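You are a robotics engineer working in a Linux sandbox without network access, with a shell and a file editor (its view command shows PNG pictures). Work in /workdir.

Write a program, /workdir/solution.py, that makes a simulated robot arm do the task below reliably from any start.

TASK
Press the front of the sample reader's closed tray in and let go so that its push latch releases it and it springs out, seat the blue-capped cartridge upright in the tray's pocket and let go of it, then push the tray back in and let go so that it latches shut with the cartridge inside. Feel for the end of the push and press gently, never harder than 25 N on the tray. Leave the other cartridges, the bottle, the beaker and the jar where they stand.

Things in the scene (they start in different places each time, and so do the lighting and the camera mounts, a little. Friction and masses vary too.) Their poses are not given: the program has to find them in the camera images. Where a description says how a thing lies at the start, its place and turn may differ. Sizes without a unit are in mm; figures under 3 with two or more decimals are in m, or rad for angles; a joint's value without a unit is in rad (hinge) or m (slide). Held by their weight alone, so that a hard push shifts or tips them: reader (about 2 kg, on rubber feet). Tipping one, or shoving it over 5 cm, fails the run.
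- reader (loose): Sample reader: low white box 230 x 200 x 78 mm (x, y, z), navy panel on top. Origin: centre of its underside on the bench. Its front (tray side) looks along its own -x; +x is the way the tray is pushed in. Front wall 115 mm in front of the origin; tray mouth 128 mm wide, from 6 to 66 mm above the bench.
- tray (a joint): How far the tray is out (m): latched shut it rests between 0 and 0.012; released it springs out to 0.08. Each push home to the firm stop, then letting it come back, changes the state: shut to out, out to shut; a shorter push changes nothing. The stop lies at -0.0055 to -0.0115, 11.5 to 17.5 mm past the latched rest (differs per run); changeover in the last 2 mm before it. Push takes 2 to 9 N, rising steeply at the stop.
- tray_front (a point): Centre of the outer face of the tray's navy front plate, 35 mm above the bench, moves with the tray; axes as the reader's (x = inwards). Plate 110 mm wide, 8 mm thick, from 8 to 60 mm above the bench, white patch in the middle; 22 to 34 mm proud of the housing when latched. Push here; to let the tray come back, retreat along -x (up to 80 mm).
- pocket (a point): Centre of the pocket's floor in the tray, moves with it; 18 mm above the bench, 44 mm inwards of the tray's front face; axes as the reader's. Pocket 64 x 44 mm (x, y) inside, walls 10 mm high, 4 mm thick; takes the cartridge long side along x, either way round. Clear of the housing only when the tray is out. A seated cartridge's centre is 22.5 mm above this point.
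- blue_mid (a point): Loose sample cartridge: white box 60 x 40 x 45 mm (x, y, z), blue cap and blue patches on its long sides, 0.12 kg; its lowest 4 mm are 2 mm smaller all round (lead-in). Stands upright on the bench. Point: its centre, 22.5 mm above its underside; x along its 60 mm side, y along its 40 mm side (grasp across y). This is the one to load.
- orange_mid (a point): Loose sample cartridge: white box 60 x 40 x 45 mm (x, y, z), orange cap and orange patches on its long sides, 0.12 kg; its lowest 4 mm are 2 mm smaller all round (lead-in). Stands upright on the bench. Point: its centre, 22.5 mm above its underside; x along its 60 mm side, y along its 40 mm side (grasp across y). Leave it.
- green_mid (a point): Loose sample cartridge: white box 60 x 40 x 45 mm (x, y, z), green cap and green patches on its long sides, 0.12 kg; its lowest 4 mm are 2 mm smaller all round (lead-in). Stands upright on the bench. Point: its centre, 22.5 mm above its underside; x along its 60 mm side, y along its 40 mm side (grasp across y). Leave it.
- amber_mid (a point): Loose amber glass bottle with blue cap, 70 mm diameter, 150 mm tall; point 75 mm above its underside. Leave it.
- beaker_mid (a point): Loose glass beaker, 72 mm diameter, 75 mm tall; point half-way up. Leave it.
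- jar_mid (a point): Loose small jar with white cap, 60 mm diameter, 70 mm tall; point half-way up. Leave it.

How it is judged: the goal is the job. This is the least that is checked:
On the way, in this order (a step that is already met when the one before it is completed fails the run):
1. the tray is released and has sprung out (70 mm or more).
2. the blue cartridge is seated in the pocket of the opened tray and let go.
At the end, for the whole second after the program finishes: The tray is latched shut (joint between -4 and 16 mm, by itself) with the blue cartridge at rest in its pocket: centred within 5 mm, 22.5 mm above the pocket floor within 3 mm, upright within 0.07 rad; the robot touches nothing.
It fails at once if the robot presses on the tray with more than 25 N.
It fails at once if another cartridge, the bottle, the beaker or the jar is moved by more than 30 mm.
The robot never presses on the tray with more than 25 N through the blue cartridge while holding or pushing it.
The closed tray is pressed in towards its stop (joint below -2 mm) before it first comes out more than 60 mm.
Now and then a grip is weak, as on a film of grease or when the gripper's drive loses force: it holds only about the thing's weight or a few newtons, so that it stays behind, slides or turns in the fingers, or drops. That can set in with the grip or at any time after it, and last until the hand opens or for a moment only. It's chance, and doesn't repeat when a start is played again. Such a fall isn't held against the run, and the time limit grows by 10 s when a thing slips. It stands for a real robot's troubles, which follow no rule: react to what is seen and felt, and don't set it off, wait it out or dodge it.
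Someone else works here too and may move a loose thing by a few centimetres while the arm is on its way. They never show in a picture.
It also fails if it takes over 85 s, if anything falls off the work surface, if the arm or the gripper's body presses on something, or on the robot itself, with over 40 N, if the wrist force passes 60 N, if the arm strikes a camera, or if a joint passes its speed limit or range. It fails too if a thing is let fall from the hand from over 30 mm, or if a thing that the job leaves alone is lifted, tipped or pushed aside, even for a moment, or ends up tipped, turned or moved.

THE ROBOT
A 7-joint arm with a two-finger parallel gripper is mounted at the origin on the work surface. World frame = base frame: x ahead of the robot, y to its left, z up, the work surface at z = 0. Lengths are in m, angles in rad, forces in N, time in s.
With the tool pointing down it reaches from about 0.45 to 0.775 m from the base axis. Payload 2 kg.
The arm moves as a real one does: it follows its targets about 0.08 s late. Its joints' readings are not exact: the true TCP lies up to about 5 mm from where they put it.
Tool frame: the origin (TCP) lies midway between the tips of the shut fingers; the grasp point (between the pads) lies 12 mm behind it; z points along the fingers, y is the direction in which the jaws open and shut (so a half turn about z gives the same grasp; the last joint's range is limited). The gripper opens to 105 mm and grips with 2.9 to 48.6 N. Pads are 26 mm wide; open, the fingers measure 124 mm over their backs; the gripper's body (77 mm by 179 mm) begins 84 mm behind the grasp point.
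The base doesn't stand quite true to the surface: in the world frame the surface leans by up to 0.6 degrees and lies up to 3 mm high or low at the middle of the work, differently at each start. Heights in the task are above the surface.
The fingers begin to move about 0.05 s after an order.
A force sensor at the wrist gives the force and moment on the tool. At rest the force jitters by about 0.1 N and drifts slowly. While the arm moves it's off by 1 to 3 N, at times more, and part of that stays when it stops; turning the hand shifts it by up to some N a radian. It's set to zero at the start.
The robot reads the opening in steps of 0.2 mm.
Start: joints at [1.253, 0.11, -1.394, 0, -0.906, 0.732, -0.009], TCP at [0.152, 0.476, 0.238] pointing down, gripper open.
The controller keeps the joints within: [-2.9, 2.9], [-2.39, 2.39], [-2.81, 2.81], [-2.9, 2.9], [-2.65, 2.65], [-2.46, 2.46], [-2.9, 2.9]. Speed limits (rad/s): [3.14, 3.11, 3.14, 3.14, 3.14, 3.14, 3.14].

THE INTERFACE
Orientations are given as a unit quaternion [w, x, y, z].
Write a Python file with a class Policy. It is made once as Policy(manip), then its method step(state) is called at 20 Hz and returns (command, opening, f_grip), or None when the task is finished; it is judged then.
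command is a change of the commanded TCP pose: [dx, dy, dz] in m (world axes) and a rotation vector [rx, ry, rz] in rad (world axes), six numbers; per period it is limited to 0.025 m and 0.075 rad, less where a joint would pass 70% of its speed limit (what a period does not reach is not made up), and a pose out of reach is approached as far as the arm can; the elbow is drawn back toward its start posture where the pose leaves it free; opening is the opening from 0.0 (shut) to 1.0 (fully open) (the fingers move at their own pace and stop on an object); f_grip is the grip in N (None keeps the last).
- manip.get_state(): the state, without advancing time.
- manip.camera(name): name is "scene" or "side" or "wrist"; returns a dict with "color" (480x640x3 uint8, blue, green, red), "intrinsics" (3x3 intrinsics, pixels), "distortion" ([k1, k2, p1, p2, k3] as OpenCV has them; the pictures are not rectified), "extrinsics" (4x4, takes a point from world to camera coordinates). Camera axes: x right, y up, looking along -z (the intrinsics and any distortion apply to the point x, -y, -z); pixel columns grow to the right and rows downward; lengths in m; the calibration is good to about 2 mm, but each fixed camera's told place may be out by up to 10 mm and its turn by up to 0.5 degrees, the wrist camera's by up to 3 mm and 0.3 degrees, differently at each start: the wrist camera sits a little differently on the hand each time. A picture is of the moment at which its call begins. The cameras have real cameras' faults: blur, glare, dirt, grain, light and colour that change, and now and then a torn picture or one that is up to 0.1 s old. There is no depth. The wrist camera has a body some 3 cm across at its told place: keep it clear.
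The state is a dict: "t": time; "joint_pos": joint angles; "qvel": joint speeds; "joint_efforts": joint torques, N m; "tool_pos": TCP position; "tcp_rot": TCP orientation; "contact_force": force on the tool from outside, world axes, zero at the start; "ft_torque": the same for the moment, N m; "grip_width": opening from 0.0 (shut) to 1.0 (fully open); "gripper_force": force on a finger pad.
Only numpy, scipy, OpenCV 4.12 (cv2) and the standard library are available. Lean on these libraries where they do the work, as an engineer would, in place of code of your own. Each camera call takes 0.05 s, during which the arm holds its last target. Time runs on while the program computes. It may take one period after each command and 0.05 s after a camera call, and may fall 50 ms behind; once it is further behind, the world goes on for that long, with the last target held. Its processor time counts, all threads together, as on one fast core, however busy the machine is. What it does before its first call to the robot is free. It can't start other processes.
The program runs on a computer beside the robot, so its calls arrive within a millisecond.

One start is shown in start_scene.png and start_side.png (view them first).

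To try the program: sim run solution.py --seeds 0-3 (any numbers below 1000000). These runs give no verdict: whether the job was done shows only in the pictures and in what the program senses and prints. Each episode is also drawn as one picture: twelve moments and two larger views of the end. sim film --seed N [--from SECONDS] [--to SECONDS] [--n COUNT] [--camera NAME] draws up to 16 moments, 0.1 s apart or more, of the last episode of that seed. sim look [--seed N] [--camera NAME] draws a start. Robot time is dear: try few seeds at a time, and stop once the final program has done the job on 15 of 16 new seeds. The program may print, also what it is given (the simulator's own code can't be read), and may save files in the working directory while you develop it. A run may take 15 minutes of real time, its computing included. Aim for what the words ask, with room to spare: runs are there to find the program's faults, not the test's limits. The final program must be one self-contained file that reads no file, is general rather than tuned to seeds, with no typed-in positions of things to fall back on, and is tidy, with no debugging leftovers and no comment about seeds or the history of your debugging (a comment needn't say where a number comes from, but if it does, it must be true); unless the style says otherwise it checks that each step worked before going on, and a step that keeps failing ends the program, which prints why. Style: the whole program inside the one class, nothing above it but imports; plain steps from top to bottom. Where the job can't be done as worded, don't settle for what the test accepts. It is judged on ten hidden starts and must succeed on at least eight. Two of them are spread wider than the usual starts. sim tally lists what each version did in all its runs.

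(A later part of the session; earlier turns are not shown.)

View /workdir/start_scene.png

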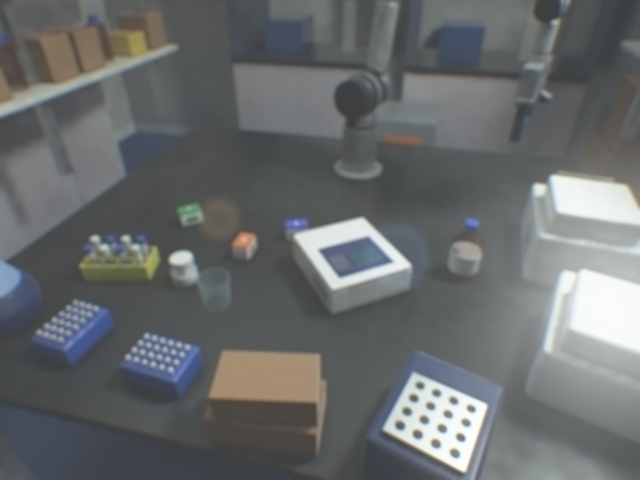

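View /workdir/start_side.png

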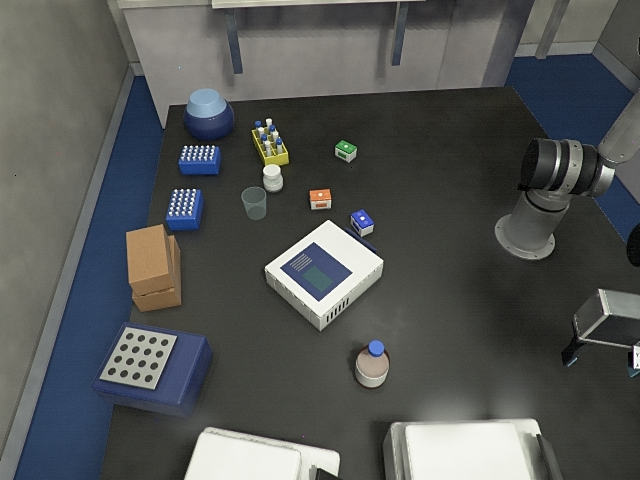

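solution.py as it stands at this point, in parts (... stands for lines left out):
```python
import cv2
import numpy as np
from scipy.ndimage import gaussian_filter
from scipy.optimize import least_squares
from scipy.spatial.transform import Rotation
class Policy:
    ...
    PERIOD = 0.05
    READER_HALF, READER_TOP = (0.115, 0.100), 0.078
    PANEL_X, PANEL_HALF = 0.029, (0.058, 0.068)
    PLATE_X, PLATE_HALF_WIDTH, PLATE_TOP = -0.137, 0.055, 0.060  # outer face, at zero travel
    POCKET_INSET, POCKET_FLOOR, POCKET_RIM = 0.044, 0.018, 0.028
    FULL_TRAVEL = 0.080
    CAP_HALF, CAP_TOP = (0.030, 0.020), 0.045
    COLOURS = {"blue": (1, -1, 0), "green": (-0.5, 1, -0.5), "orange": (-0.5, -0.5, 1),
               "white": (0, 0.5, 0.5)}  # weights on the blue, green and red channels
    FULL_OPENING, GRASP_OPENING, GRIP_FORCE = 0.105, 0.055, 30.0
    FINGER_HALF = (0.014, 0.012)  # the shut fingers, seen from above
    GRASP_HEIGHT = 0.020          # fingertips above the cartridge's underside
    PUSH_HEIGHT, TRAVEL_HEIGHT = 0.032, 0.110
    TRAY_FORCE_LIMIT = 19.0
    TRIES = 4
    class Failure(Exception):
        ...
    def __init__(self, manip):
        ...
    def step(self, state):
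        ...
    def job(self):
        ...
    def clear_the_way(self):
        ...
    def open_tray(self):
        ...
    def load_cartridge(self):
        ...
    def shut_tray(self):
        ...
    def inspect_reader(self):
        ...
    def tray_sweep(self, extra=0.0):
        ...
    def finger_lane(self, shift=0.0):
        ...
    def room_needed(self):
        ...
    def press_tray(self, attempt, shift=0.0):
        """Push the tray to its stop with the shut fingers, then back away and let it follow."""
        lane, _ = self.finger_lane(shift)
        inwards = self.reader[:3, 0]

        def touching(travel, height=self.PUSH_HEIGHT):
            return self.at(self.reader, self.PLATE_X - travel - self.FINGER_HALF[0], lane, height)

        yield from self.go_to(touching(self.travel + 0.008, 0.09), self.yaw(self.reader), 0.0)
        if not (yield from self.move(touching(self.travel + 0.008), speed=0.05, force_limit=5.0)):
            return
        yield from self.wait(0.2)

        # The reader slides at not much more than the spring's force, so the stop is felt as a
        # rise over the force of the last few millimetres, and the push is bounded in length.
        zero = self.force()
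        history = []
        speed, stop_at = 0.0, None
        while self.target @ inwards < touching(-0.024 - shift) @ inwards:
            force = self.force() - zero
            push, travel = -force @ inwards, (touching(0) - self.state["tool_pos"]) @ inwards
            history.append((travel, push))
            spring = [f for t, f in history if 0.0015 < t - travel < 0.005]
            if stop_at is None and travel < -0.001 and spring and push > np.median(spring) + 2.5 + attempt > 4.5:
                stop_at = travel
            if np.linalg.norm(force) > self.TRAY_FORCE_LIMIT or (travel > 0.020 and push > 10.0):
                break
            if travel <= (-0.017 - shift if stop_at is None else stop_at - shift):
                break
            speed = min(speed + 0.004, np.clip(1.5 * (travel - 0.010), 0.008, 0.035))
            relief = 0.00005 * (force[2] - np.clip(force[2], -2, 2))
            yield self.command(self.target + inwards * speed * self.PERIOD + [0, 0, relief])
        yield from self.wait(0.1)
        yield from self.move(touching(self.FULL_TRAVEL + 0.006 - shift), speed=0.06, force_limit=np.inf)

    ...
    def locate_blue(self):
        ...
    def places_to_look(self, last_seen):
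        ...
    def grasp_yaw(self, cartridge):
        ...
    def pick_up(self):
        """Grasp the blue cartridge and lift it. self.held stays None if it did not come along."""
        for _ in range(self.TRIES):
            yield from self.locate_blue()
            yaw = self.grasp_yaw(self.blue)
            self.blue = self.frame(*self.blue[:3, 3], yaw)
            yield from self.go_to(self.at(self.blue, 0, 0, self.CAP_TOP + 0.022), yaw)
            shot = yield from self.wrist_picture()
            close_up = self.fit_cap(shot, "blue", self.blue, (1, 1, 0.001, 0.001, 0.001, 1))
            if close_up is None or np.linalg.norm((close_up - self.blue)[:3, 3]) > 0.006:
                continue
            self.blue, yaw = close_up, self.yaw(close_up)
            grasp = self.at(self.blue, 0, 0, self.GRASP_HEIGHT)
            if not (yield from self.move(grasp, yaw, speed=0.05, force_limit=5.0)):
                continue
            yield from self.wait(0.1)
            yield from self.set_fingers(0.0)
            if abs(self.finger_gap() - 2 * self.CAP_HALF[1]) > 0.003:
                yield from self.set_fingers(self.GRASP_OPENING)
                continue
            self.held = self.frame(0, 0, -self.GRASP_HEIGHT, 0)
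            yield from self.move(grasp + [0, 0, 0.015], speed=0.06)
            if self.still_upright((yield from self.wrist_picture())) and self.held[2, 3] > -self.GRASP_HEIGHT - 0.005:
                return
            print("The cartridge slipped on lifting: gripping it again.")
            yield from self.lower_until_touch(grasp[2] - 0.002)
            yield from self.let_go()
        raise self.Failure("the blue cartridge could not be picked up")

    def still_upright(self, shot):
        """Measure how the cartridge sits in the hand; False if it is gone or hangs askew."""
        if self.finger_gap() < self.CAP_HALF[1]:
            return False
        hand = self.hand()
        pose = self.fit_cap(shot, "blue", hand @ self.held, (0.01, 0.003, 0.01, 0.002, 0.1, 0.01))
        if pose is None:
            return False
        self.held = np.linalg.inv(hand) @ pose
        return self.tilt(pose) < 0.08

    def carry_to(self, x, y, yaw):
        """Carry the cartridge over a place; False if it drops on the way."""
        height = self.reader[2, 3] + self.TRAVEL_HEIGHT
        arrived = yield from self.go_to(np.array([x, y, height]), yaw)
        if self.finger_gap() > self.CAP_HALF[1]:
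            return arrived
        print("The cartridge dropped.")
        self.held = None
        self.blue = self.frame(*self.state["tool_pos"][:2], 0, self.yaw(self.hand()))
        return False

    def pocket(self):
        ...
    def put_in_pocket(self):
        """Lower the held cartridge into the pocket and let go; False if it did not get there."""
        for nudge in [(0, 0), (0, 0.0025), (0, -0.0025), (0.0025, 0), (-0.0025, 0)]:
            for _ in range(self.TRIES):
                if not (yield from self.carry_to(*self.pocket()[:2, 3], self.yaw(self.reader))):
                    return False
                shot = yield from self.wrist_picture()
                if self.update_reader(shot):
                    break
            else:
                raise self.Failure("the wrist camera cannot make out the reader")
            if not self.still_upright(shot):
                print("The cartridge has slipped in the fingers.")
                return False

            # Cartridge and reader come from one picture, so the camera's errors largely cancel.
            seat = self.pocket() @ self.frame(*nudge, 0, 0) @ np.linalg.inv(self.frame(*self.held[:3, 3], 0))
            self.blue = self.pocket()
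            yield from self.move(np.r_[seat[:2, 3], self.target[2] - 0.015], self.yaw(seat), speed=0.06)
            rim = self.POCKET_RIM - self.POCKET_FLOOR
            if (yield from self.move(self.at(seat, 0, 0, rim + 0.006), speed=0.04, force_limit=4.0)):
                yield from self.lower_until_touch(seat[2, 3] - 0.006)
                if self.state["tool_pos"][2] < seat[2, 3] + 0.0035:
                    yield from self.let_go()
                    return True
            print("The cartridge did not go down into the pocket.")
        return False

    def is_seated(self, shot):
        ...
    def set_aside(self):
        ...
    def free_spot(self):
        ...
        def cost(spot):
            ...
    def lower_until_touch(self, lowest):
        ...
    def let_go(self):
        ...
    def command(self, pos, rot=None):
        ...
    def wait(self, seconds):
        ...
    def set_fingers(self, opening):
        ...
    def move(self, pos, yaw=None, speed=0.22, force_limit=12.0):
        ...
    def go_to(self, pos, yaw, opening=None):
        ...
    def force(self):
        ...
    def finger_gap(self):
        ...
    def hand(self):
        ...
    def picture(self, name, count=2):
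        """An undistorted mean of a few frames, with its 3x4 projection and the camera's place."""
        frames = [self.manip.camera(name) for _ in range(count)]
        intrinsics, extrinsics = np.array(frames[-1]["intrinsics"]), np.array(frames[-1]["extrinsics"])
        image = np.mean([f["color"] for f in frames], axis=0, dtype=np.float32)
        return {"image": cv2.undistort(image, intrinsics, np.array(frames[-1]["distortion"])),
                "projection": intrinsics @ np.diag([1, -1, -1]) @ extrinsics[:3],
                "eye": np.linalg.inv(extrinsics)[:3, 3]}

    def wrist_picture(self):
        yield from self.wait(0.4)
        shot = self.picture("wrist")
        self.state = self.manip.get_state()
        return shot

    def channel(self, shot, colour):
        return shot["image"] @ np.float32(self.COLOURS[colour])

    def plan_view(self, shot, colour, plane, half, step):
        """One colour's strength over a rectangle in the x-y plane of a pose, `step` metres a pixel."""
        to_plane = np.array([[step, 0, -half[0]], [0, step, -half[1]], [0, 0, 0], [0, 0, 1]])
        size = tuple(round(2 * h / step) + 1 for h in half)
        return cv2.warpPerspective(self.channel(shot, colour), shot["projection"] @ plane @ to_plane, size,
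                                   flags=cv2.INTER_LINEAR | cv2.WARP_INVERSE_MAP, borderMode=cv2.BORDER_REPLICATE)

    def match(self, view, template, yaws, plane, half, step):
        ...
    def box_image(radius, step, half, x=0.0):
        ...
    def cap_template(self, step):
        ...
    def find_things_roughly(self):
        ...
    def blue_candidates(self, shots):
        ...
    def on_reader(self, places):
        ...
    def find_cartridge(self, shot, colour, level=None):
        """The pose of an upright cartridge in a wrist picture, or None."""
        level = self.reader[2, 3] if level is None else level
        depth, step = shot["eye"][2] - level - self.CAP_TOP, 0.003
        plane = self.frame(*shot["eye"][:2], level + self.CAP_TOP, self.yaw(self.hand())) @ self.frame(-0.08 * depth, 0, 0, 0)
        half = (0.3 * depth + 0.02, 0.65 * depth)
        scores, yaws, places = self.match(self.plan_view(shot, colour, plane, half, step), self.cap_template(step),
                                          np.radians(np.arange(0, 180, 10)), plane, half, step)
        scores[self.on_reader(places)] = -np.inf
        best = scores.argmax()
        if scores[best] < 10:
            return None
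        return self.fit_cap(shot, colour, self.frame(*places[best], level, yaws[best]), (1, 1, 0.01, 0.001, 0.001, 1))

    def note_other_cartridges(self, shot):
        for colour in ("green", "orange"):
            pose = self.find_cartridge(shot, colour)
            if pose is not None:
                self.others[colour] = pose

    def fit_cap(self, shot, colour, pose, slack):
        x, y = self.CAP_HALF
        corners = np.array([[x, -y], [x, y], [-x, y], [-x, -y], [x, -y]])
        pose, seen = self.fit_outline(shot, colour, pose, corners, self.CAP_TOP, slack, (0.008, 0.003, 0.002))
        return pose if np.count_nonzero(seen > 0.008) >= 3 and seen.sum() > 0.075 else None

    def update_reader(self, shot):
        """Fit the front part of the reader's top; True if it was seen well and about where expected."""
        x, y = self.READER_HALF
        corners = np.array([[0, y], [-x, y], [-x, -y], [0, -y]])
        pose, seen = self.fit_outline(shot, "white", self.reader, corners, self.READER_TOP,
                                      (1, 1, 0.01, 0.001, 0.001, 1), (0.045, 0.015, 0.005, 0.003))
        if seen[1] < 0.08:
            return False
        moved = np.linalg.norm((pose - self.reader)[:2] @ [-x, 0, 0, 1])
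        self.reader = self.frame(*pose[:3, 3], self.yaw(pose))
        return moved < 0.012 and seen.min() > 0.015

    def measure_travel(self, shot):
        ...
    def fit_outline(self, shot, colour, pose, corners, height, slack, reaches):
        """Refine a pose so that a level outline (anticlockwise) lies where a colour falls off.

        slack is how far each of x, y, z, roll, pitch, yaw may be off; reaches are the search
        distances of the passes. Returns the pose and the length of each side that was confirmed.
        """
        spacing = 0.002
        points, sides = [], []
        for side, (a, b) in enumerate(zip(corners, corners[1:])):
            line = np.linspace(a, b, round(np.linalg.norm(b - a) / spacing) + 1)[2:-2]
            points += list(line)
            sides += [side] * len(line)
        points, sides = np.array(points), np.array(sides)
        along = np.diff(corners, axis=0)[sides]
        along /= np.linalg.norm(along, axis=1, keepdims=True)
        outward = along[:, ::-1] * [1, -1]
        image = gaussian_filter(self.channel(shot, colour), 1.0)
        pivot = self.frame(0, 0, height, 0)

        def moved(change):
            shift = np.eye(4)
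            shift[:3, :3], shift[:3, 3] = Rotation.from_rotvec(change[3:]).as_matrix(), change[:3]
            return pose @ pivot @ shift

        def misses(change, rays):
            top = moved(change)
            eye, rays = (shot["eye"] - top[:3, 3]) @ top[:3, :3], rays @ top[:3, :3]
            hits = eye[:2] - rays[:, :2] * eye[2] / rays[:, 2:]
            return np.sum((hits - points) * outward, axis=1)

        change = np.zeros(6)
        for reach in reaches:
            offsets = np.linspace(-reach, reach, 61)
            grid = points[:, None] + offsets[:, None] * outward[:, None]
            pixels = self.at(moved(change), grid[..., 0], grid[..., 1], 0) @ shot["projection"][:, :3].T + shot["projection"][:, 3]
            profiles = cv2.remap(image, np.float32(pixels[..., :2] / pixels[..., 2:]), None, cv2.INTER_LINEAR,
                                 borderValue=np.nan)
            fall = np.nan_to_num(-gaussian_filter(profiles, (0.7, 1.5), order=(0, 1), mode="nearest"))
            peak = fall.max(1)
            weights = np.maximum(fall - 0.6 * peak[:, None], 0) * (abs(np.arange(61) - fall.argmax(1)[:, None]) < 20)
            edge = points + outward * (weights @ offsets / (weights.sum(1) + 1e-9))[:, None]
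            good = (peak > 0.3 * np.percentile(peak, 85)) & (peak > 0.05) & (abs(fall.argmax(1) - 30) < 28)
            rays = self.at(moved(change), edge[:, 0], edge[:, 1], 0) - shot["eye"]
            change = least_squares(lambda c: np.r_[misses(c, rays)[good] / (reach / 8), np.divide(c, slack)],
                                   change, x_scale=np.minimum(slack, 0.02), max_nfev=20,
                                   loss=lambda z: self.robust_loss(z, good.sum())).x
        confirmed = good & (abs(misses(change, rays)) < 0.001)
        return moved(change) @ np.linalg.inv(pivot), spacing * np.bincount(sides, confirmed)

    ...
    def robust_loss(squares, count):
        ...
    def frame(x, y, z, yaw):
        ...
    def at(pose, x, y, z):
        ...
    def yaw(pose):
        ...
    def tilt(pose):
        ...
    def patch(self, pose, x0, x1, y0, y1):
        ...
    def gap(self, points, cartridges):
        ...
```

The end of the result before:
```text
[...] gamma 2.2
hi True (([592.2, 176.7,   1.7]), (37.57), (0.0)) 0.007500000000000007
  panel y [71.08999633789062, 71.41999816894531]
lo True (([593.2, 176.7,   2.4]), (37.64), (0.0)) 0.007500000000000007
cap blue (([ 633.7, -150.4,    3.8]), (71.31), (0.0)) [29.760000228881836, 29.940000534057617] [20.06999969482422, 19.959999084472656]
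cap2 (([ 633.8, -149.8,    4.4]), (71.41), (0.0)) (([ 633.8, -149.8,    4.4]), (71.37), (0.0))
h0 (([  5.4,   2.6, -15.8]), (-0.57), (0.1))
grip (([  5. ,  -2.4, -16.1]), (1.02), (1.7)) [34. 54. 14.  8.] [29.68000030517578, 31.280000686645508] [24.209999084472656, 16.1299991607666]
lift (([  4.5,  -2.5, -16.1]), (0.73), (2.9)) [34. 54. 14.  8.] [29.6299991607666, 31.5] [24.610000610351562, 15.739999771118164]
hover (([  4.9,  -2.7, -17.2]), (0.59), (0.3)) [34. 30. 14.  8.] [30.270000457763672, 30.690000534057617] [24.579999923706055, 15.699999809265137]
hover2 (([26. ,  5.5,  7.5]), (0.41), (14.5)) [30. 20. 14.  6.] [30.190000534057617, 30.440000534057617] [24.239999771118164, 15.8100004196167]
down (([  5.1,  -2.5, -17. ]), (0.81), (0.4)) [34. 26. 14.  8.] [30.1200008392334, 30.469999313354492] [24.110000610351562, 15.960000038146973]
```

```bash
cd /workdir; python3 - <<'E'
s=open('solution.py').read()
def rep(a,b):
    global s
    assert s.count(a)==1,a
    s=s.replace(a,b)
rep('''        return shot["image"] @ np.float32(self.COLOURS[colour])
''','''        return shot["image"] @ np.float32(self.COLOURS[colour])
''')
rep('''        return {"image": cv2.undistort(image, intrinsics, np.array(frames[-1]["distortion"])),
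''','''        image = cv2.undistort(image, intrinsics, np.array(frames[-1]["distortion"]))
        return {"image": image,
''')
rep('''        image = gaussian_filter(self.channel(shot, colour), 1.0)
''','''        linear = 255 * cv2.pow(shot["image"] / 255, 2.2)  # blur does not shift an edge in linear light
        image = gaussian_filter(linear @ np.float32(self.COLOURS[colour]), 1.0)
''')
rep('''    def channel(self, shot, colour):
        return shot["image"] @ np.float32(self.COLOURS[colour])

''','')
rep('''        return cv2.warpPerspective(self.channel(shot, colour), shot''','''        strength = shot["image"] @ np.float32(self.COLOURS[colour])
        return cv2.warpPerspective(strength, shot''')
rep('''    def fit_cap(self, shot, colour, pose, slack):
        x, y = self.CAP_HALF
        corners = np.array([[x, -y], [x, y], [-x, y], [-x, -y], [x, -y]])
        pose, seen = self.fit_outline(shot, colour, pose, corners, self.CAP_TOP, slack, (0.008, 0.003, 0.002))
        return pose if np.count_nonzero(seen > 0.008) >= 3 and seen.sum() > 0.075 else None
''','''    def fit_cap(self, shot, colour, pose, height=0.01, roll=0.0, pitch=0.0, under_hand=False):
        """Refine a cartridge's pose on its cap's outline, given how far height and tilt may be off."""
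        x, y = self.CAP_HALF
        if under_hand:  # the camera's bracket hides the rear right of the cap
            corners = [[x - 0.011, -y], [x, -y], [x, y], [-x, y], [-x, y - 0.011]]
        else:
            corners = [[x, -y], [x, y], [-x, y], [-x, -y], [x, -y]]
        pose, seen = self.fit_outline(shot, colour, pose, np.array(corners), self.CAP_TOP,
                                      (1, 1, height, roll, pitch, 1), (0.008, 0.003, 0.002))
        found = np.count_nonzero(seen) >= 3 and seen.sum() > (0.05 if under_hand else 0.10)
        return pose if found else None
''')
rep('''        return self.fit_cap(shot, colour, self.frame(*places[best], level, yaws[best]), (1, 1, 0.01, 0.001, 0.001, 1))
''','''        guess = self.frame(*places[best], level, yaws[best])
        pose = self.fit_cap(shot, colour, guess)
        return pose if pose is not None else self.fit_cap(shot, colour, guess, roll=0.1, pitch=0.1)
''')
rep("(1, 1, 0.01, 0.001, 0.001, 1), (0.045","(1, 1, 0.01, 0, 0, 1), (0.045")
rep("        spacing = 0.002\n","        spacing, slack = 0.001, np.maximum(slack, 1e-4)\n")
rep("+ 1)[2:-2]","+ 1)[3:-3]")
rep("(0.7, 1.5), order","(1.2, 1.5), order")
rep('self.fit_cap(shot, "blue", self.blue, (1, 1, 0.001, 0.001, 0.001, 1))','self.fit_cap(shot, "blue", self.blue, height=0, under_hand=True)')
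rep('''            self.held = self.frame(0, 0, -self.GRASP_HEIGHT, 0)
            yield from self.move(grasp + [0, 0, 0.015], speed=0.06)
            if self.still_upright((yield from self.wrist_picture())) and self.held[2, 3] > -self.GRASP_HEIGHT - 0.005:
                return
''','''            self.held = self.frame(*(np.linalg.inv(self.hand()) @ self.blue)[:3, 3], 0)
            yield from self.move(grasp + [0, 0, 0.015], speed=0.06)
            if self.check_hold((yield from self.wrist_picture())) and self.held[2, 3] > -self.GRASP_HEIGHT - 0.005:
                return
''')
a=s.index('    def still_upright'); b=s.index('    def carry_to')
s=s[:a]+'''    def check_hold(self, shot):
        """Measure how the cartridge sits in the hand; False if it is gone or hangs askew."""
        if self.finger_gap() < self.CAP_HALF[1]:
            return False
        hand = self.hand()
        loose = self.fit_cap(shot, "blue", hand @ self.held, pitch=0.05, under_hand=True)
        if loose is None or self.tilt(loose) > 0.10:
            return False
        square = self.fit_cap(shot, "blue", hand @ self.held, height=0.0005, under_hand=True)
        use_square = square is not None and self.tilt(loose) < 0.05
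        self.held = np.linalg.inv(hand) @ (square if use_square else loose)
        return True

'''+s[b:]
rep("self.still_upright(shot)","self.check_hold(shot)")
rep('''            if stop_at is None and travel < -0.001 and spring and push > np.median(spring) + 2.5 + attempt > 4.5:
                stop_at = travel
''','''            pressing = travel < 0.001 and min(spring, default=0) > 1.2
            if stop_at is None and pressing and push > np.median(spring) + 2.5 + attempt:
                stop_at = travel
''')
rep("        speed, stop_at = 0.0, None","        speed, stop_at = 0.0, None")
open('solution.py','w').write(s)
E
cat > wrap.txt <<'E'

import pickle, time
Base=Policy
def sh(P,p): return None if p is None else '%s y%.1f t%.1f'%((p[:3,3]*1e3).round(1),np.degrees(P.yaw(p)),np.degrees(P.tilt(p)))
class Policy(Base):
    def __init__(s,m):
        s.LOG=[];s.SH=[];s.tag=''
        outer=s
        class W:
            def get_state(_): return m.get_state()
            def camera(_,n):
                c=m.camera(n); outer.SH.append((outer.tag,n,m.get_state(),c,dict(reader=outer.reader,blue=outer.blue,held=outer.held))); return c
        super().__init__(W())
    def step(s,st):
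        s.LOG.append((s.tag,s.target.copy(),st))
        r=super().step(st)
        if r is None or st['t']>84 and not hasattr(s,'sv'):
            s.sv=1; n='d/r_%.2f.pkl'%time.time(); print(n); pickle.dump((s.LOG,s.SH),open(n,'wb'))
        return r
    def p(s,*a): print('%.1f'%s.state['t'],*a)
    def inspect_reader(s):
        s.tag='inspect'; r=yield from super().inspect_reader(); s.p('reader',sh(s,s.reader),'travel %.1f'%(s.travel*1e3)); return r
    def press_tray(s,*a):
        s.tag='press'; n=len(s.LOG); yield from super().press_tray(*a)
        L=s.LOG[n:]; d=s.reader[:3,0]; x=np.array([-(l[2]['tool_pos']-s.reader[:3,3])@d-.151 for l in L]); z=np.array([l[2]['tool_pos'][2]-s.reader[2,3] for l in L]); x[z>.04]=1
        k=x.argmin(); F=np.array([l[2]['contact_force'] for l in L]); F=F-F[np.argmax(z<.04)]
        s.p('press lane %.0f min travel %.1f'%(s.finger_lane()[0]*1e3,x[k]*1e3),'push',(-F[k-14:k+3:2]@d).round(1),'fz %.1f'%F[k,2],'others',{c:(q[:2,3]*1e3).round().tolist() for c,q in s.others.items()})
    def locate_blue(s):
        s.tag='locate'; yield from super().locate_blue(); s.p('blue',sh(s,s.blue))
    def check_hold(s,shot):
        h=s.held; l=s.fit_cap(shot,'blue',s.hand()@h,pitch=.05,under_hand=True)
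        r=super().check_hold(shot); s.p('hold',r,sh(s,h),'->',sh(s,s.held),'loose',sh(s,None if l is None else np.linalg.inv(s.hand())@l),'F %.1f'%s.state['gripper_force']); return r
    def lower_until_touch(s,lo):
        s.tag='lower'; n=len(s.LOG); yield from super().lower_until_touch(lo); F=np.array([l[2]['contact_force'] for l in s.LOG[n:]])
        s.p('touch above lowest %.1f'%((s.state['tool_pos'][2]-lo)*1e3),'maxF',abs(F-F[2]).max(0).round(1))
    def is_seated(s,shot):
        r=super().is_seated(shot); s.p('seated',r,sh(s,np.linalg.inv(s.pocket())@s.blue)); return r
E
cat > dev.sh <<'E'
cat solution.py wrap.txt > dev.py; sim run dev.py --seeds $1
E
sh dev.sh 1-2
```

```text
seed 1: ran (45.18 s, 0.83 s of it while the program computed)
  peaks (forces smoothed over 0.04 s; joint_speed as a share of its limit): {'wrist_N': 11.28, 'joint_speed': 0.23}
  printed:
    4.5 reader [6.844e+02 1.124e+02 5.000e-01] y55.7 t0.0 travel 10.5
    14.9 press lane -0 min travel -11.1 push [ 6.7  7.   8.   9.  10.6 10.7 10.8 10.6  5.3] fz 3.6 others {'green': [621.0, -205.0]}
    16.6 reader [6.841e+02 1.127e+02 3.000e-01] y55.9 t0.0 travel 82.5
    19.1 blue [ 443.6 -311.4    4.4] y34.1 t0.0
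    23.3 hold True [ -0.2  -0.  -20.4] y0.0 t0.0 -> [  0.2   1.2 -20.2] y0.3 t0.0 loose [ -1.3   1.1 -20.6] y0.2 t1.5 F 30.0
    26.2 hold True [  0.2   1.2 -20.2] y0.3 t0.0 -> [ -0.5   1.1 -20.3] y0.2 t0.0 loose [ -1.3   1.1 -20.9] y0.1 t0.7 F 30.0
    29.5 touch above lowest 8.6 maxF [2. 1. 9.]
    31.6 reader [6.841e+02 1.124e+02 4.000e-01] y55.9 t0.0 travel 82.5
    31.6 seated True [ 0.5 -0.   3.2] y0.4 t0.0
    42.1 press lane -0 min travel -11.7 push [7.1 7.4 7.4 9.3 9.1 9.3 9.4 9.3 4.8] fz -1.7 others {'green': [621.0, -205.0], 'orange': [521.0, -395.0]}
    43.8 reader [6.846e+02 1.130e+02 2.000e-01] y55.8 t0.0 travel 10.5
    Done at 43.8 s: the tray is latched with the blue cartridge in it.
    d/r_1799213870.46.pkl
seed 2: ran (45.13 s, 0.83 s of it while the program computed)
  peaks (forces smoothed over 0.04 s; joint_speed as a share of its limit): {'wrist_N': 11.44, 'joint_speed': 0.32}; upsets: ['blue was moved 19 mm at 8.8 s']
  printed:
    4.8 reader [6.759e+02 1.383e+02 4.000e-01] y31.1 t0.0 travel 12.0
    15.3 press lane -0 min travel -9.5 push [ 6.9  7.2  6.9  7.1  8.2  9.9 10.8 10.7 10.6] fz 4.3 others {'green': [497.0, -163.0]}
    17.0 reader [6.762e+02 1.385e+02 6.000e-01] y31.1 t0.0 travel 81.5
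    19.1 blue [ 648.6 -133.4    1.3] y-45.0 t0.0
    23.6 hold True [ -0.3   0.2 -20.4] y0.0 t0.0 -> [  0.8  -1.7 -20. ] y0.5 t0.0 loose [ -0.5  -1.7 -19.9] y0.4 t1.4 F 29.9
    26.4 hold True [  0.8  -1.7 -20. ] y0.5 t0.0 -> [ -1.1  -1.8 -19.4] y0.5 t3.4 loose [ -1.1  -1.8 -19.4] y0.5 t3.4 F 29.9
    29.7 touch above lowest 8.5 maxF [2.6 1.1 9.2]
    31.8 reader [6.761e+02 1.385e+02 6.000e-01] y31.3 t0.0 travel 81.5
    31.8 seated True [1.2 0.6 2. ] y0.3 t0.0
    42.1 press lane -0 min travel -9.5 push [ 6.6  6.5  6.4  6.7  7.1  9.  10.  10.  10. ] fz 4.2 others {'green': [493.0, -169.0]}
    43.8 reader [6.762e+02 1.385e+02 5.000e-01] y31.1 t0.0 travel 12.5
    Done at 43.8 s: the tray is latched with the blue cartridge in it.
    d/r_1799213872.13.pkl
seed 1 drawn, picture: /workdir/pics/film_7_1.png
seed 2 drawn, picture: /workdir/pics/film_7_2.png
2 run
```

View /workdir/pics/film_7_2.png

```bash
cd /workdir; cat > ws.py <<'E'
import pickle,sys,glob,cv2,numpy as np
f=sys.argv[1] if len(sys.argv)>1 else sorted(glob.glob('d/r_*'))[-1]
L,S=pickle.load(open(f,'rb')); w=[]
for t,n,s,c,e in [x for x in S if x[1]=='wrist'][1::2]:
    a=c['color'].copy(); cv2.putText(a,'%.1f %s'%(s['t'],t),(5,470),0,.8,(0,255,255),2); w.append(cv2.resize(a,(480,360),interpolation=cv2.INTER_AREA))
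while len(w)%4: w.append(w[0]*0)
cv2.imwrite('m.png',np.vstack([np.hstack(w[i:i+4]) for i in range(0,len(w),4)]))
E
python3 ws.py; python3 - <<'E'
import pickle,glob,numpy as np
np.set_printoptions(precision=1,suppress=True)
for f in sorted(glob.glob('/workdir/d/r_*')):
    L,S=pickle.load(open(f,'rb'))
    for t,tg,s in [l for l in L if l[0]=='lower'][3:44]: print((tg*1e3),(s['tool_pos']-tg)*1e3,s['contact_force'])
    print()
E
```

View /workdir/m.png

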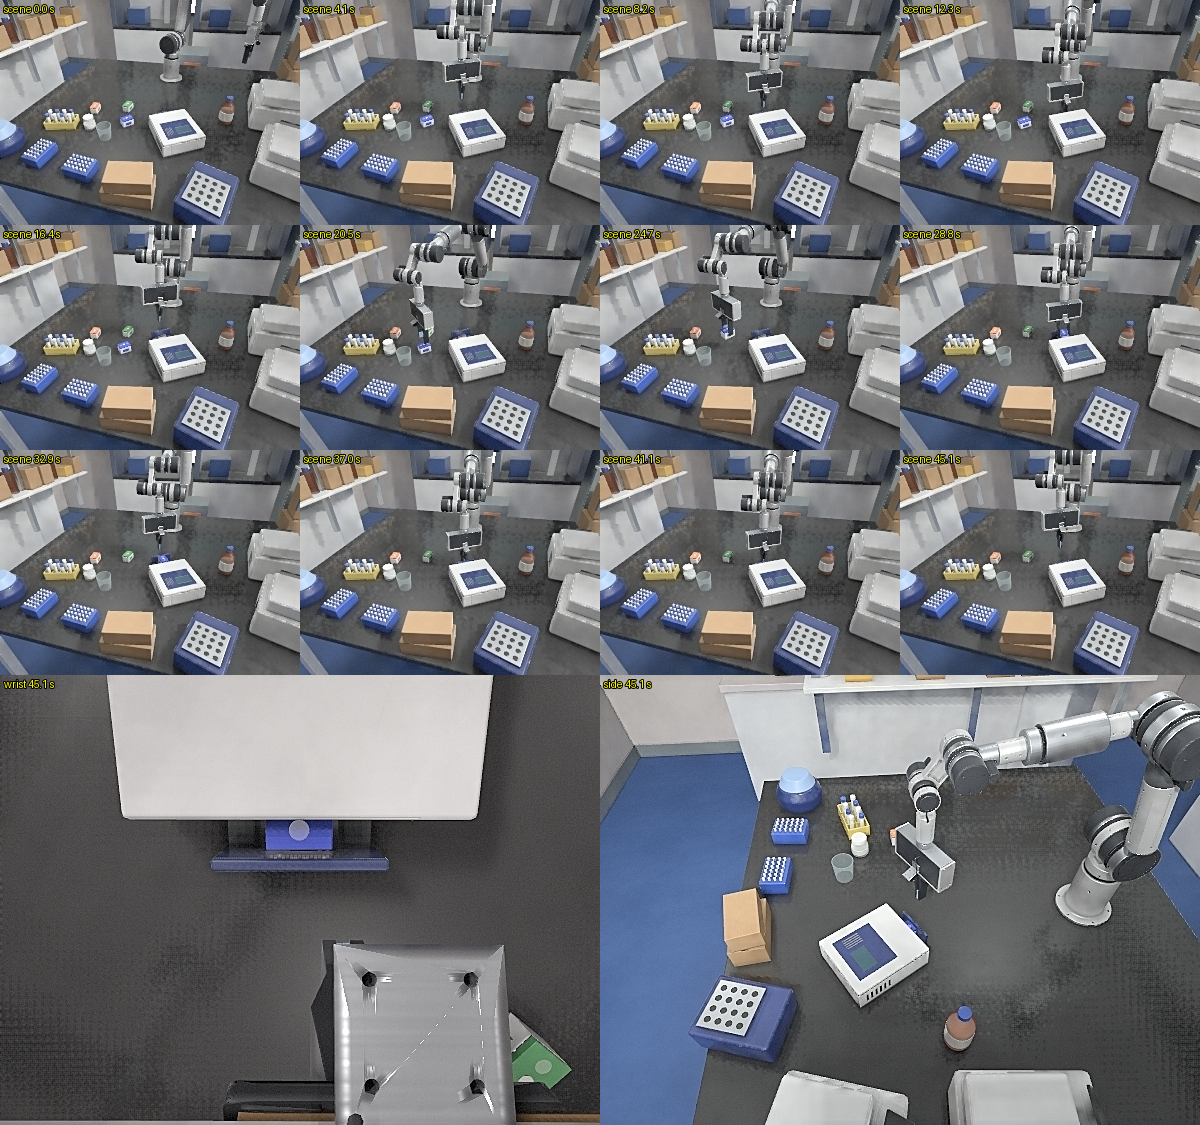

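```text
[587.3 -33.3  54.6] [0.1 0.1 1.1] [ 0.   0.2 -1.2]
[587.3 -33.3  54. ] [0.2 0.1 1.7] [ 0.   0.3 -1.2]
[587.3 -33.3  53.4] [0.5 0.1 2.1] [ 0.3  0.3 -1.1]
[587.3 -33.3  52.8] [0.6 0.  2. ] [ 0.1 -0.1 -1.1]
[587.3 -33.3  52.2] [0.4 0.1 1.7] [ 0.1  0.1 -1.3]
[587.3 -33.3  51.6] [0.1 0.1 1.5] [ 0.3 -0.2 -1.3]
[587.3 -33.3  51. ] [-0.   0.1  1.4] [ 0.1 -0.3 -1.4]
[587.3 -33.3  50.4] [0.  0.1 1.4] [ 0.  -0.2 -1.1]
[587.3 -33.3  49.8] [0.1 0.1 1.4] [ 0.3 -0.1 -0.8]
[587.3 -33.3  49.2] [0.1 0.1 1.4] [-0.  -0.3 -1.2]
[587.3 -33.3  48.6] [0.1 0.1 1.4] [ 0.1 -0.2 -1.1]
[587.3 -33.3  48. ] [0.1 0.1 1.5] [ 0.  -0.1 -1.3]
[587.3 -33.3  47.4] [0.1 0.1 1.4] [-0.2 -0.  -1.4]
[587.3 -33.3  46.8] [0.1 0.1 1.4] [ 0.   0.  -1.2]
[587.3 -33.3  46.2] [0.1 0.1 1.4] [ 0.3 -0.  -1.1]
[587.3 -33.3  45.6] [0.1 0.1 1.4] [-0.   0.1 -1. ]
[587.3 -33.3  45. ] [0.1 0.1 1.4] [ 0.   0.1 -1.3]
[587.3 -33.3  44.4] [0.1 0.1 1.4] [ 0.2  0.  -1.3]
[587.3 -33.3  43.8] [0.1 0.1 1.4] [ 0.3  0.4 -1.1]
[587.3 -33.3  43.2] [0.1 0.1 1.4] [ 0.2  0.2 -1.4]
[587.3 -33.3  42.6] [0.1 0.1 1.4] [ 0.3  0.3 -1.5]
[587.3 -33.3  42. ] [0.1 0.1 1.4] [ 0.2  0.4 -1.4]
[587.3 -33.3  41.4] [0.1 0.1 1.4] [-0.   0.3 -1.4]
[587.3 -33.3  40.8] [0.1 0.1 1.4] [-0.1  0.2 -1.3]
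[587.3 -33.3  40.2] [0.1 0.1 1.6] [-1.4 -0.6  5.9]
[587.3 -33.3  41.5] [0.1 0.1 0.3] [-1.8 -0.8  7.6]
[587.3 -33.3  41.5] [0.1 0.1 0.3] [-1.9 -0.6  7.7]
[587.3 -33.3  41.5] [0.1 0.1 0.3] [-1.8 -0.7  7.8]
[587.3 -33.3  41.5] [0.1 0.  0.3] [-1.8 -0.7  7.8]
[587.3 -33.3  41.5] [0.1 0.1 0.1] [ 0.5  0.  -0.1]
[587.3 -33.3  41.5] [0.1 0.1 0.1] [-0.2 -0.  -0.2]
[587.3 -33.3  41.5] [0.1 0.1 0.1] [0.1 0.  0.1]
[587.3 -33.3  41.5] [0.1 0.1 0.2] [ 0.2 -0.   0.5]
[587.3 -33.3  41.5] [0.1 0.1 0.2] [-0.1 -0.1  0.2]
[587.3 -33.3  41.5] [0.1 0.1 0.1] [-0.2 -0.1  0.1]
[587.3 -33.3  42.6] [ 0.1  0.1 -0.9] [-0.1 -0.   0.2]
[587.3 -33.3  45.5] [ 0.1  0.1 -3.8] [-0.1 -0.1  0.2]
[587.3 -33.3  49.8] [ 0.1  0.1 -8.1] [ 0.  -0.  -0.2]
[587.3 -33.3  55.1] [ -0.9   0.1 -12.3] [ 0.8  0.1 -0.7]
[587.3 -33.3  61. ] [ -2.8   0.3 -14.5] [-0.3  0.2 -0.5]
[587.3 -33.3  67.1] [ -2.8   0.3 -14.3] [-0.5  0.2 -0.4]

[526.7  49.9  53.7] [0.1 0.3 1.1] [-0.1 -0.3 -1.2]
[526.7  49.9  53.1] [0.2 0.3 1.7] [-0.1 -0.1 -1.3]
[526.7  49.9  52.5] [0.7 0.3 2. ] [ 0.3 -0.1 -1.4]
[526.7  49.9  51.9] [0.6 0.3 1.9] [ 0.2 -0.2 -1.4]
[526.7  49.9  51.3] [0.3 0.3 1.7] [-0.  -0.3 -1.2]
[526.7  49.9  50.7] [0.1 0.3 1.5] [ 0.  -0.3 -1.6]
[526.7  49.9  50.1] [0.1 0.3 1.4] [ 0.2 -0.4 -1.3]
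[526.7  49.9  49.5] [0.1 0.3 1.4] [ 0.3 -0.6 -1.2]
[526.7  49.9  48.9] [0.1 0.3 1.4] [ 0.1 -0.2 -1.3]
[526.7  49.9  48.3] [0.1 0.3 1.4] [ 0.2 -0.4 -1.1]
[526.7  49.9  47.7] [0.1 0.3 1.4] [ 0.1 -0.2 -1. ]
[526.7  49.9  47.1] [0.1 0.3 1.4] [-0.1 -0.1 -1.2]
[526.7  49.9  46.5] [0.1 0.3 1.4] [-0.1 -0.2 -1.3]
[526.7  49.9  45.9] [0.1 0.3 1.4] [ 0.  -0.2 -1.3]
[526.7  49.9  45.3] [0.2 0.3 1.5] [ 0.  -0.5 -1.3]
[526.7  49.9  44.7] [0.1 0.3 1.4] [ 0.1 -0.6 -1.4]
[526.7  49.9  44.1] [0.1 0.3 1.4] [-0.  -0.5 -1.2]
[526.7  49.9  43.5] [0.1 0.3 1.4] [-0.2 -0.7 -1.1]
[526.7  49.9  42.9] [0.1 0.3 1.4] [-0.2 -0.5 -1.2]
[526.7  49.9  42.3] [0.1 0.3 1.4] [-0.3 -0.6 -1.6]
[526.7  49.9  41.7] [0.1 0.3 1.4] [-0.3 -0.2 -1.3]
[526.7  49.9  41.1] [0.1 0.3 1.5] [-0.2 -0.2 -1.3]
[526.7  49.9  40.5] [0.1 0.3 1.4] [-0.1 -0.3 -1.1]
[526.7  49.9  39.9] [0.1 0.3 1.4] [-0.  -0.3 -1. ]
[526.7  49.9  39.3] [0.1 0.3 1.6] [-1.6 -1.   5.4]
[526.7  49.9  40.6] [0.  0.3 0.2] [-2.7 -1.3  7.9]
[526.7  49.9  40.6] [0.1 0.2 0.2] [-2.5 -1.4  8. ]
[526.7  49.9  40.6] [0.1 0.3 0.2] [-2.5 -1.2  7.7]
[526.7  49.9  40.6] [0.1 0.3 0.2] [-2.6 -1.3  7.8]
[526.7  49.9  40.6] [0.1 0.3 0.1] [-0.2 -0.6  0.3]
[526.7  49.9  40.6] [0.1 0.3 0.1] [-0.6 -0.4 -0. ]
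[526.7  49.9  40.6] [0.1 0.3 0.1] [-0.5 -0.4 -0.1]
[526.7  49.9  40.6] [0.1 0.3 0.1] [-0.5 -0.4  0.2]
[526.7  49.9  40.6] [0.1 0.3 0.1] [-0.4 -0.4  0.3]
[526.7  49.9  40.6] [0.1 0.3 0.1] [-0.2 -0.4  0.4]
[526.7  49.9  41.6] [ 0.1  0.3 -0.9] [-0.3 -0.4  0.1]
[526.7  49.9  44.5] [ 0.1  0.3 -3.8] [-0.3 -0.3  0.2]
[526.7  49.9  48.8] [ 0.1  0.3 -8. ] [-0.1 -0.4 -0.5]
[526.7  49.9  54.1] [ -0.9   0.2 -11.9] [-0.1  0.  -0.9]
[526.7  49.9  60. ] [ -2.7   0.1 -13.8] [-0.4 -0.1 -1.4]
[526.7  49.9  66.2] [ -2.7   0.  -13.6] [-0.5 -0.5 -0.6]
```

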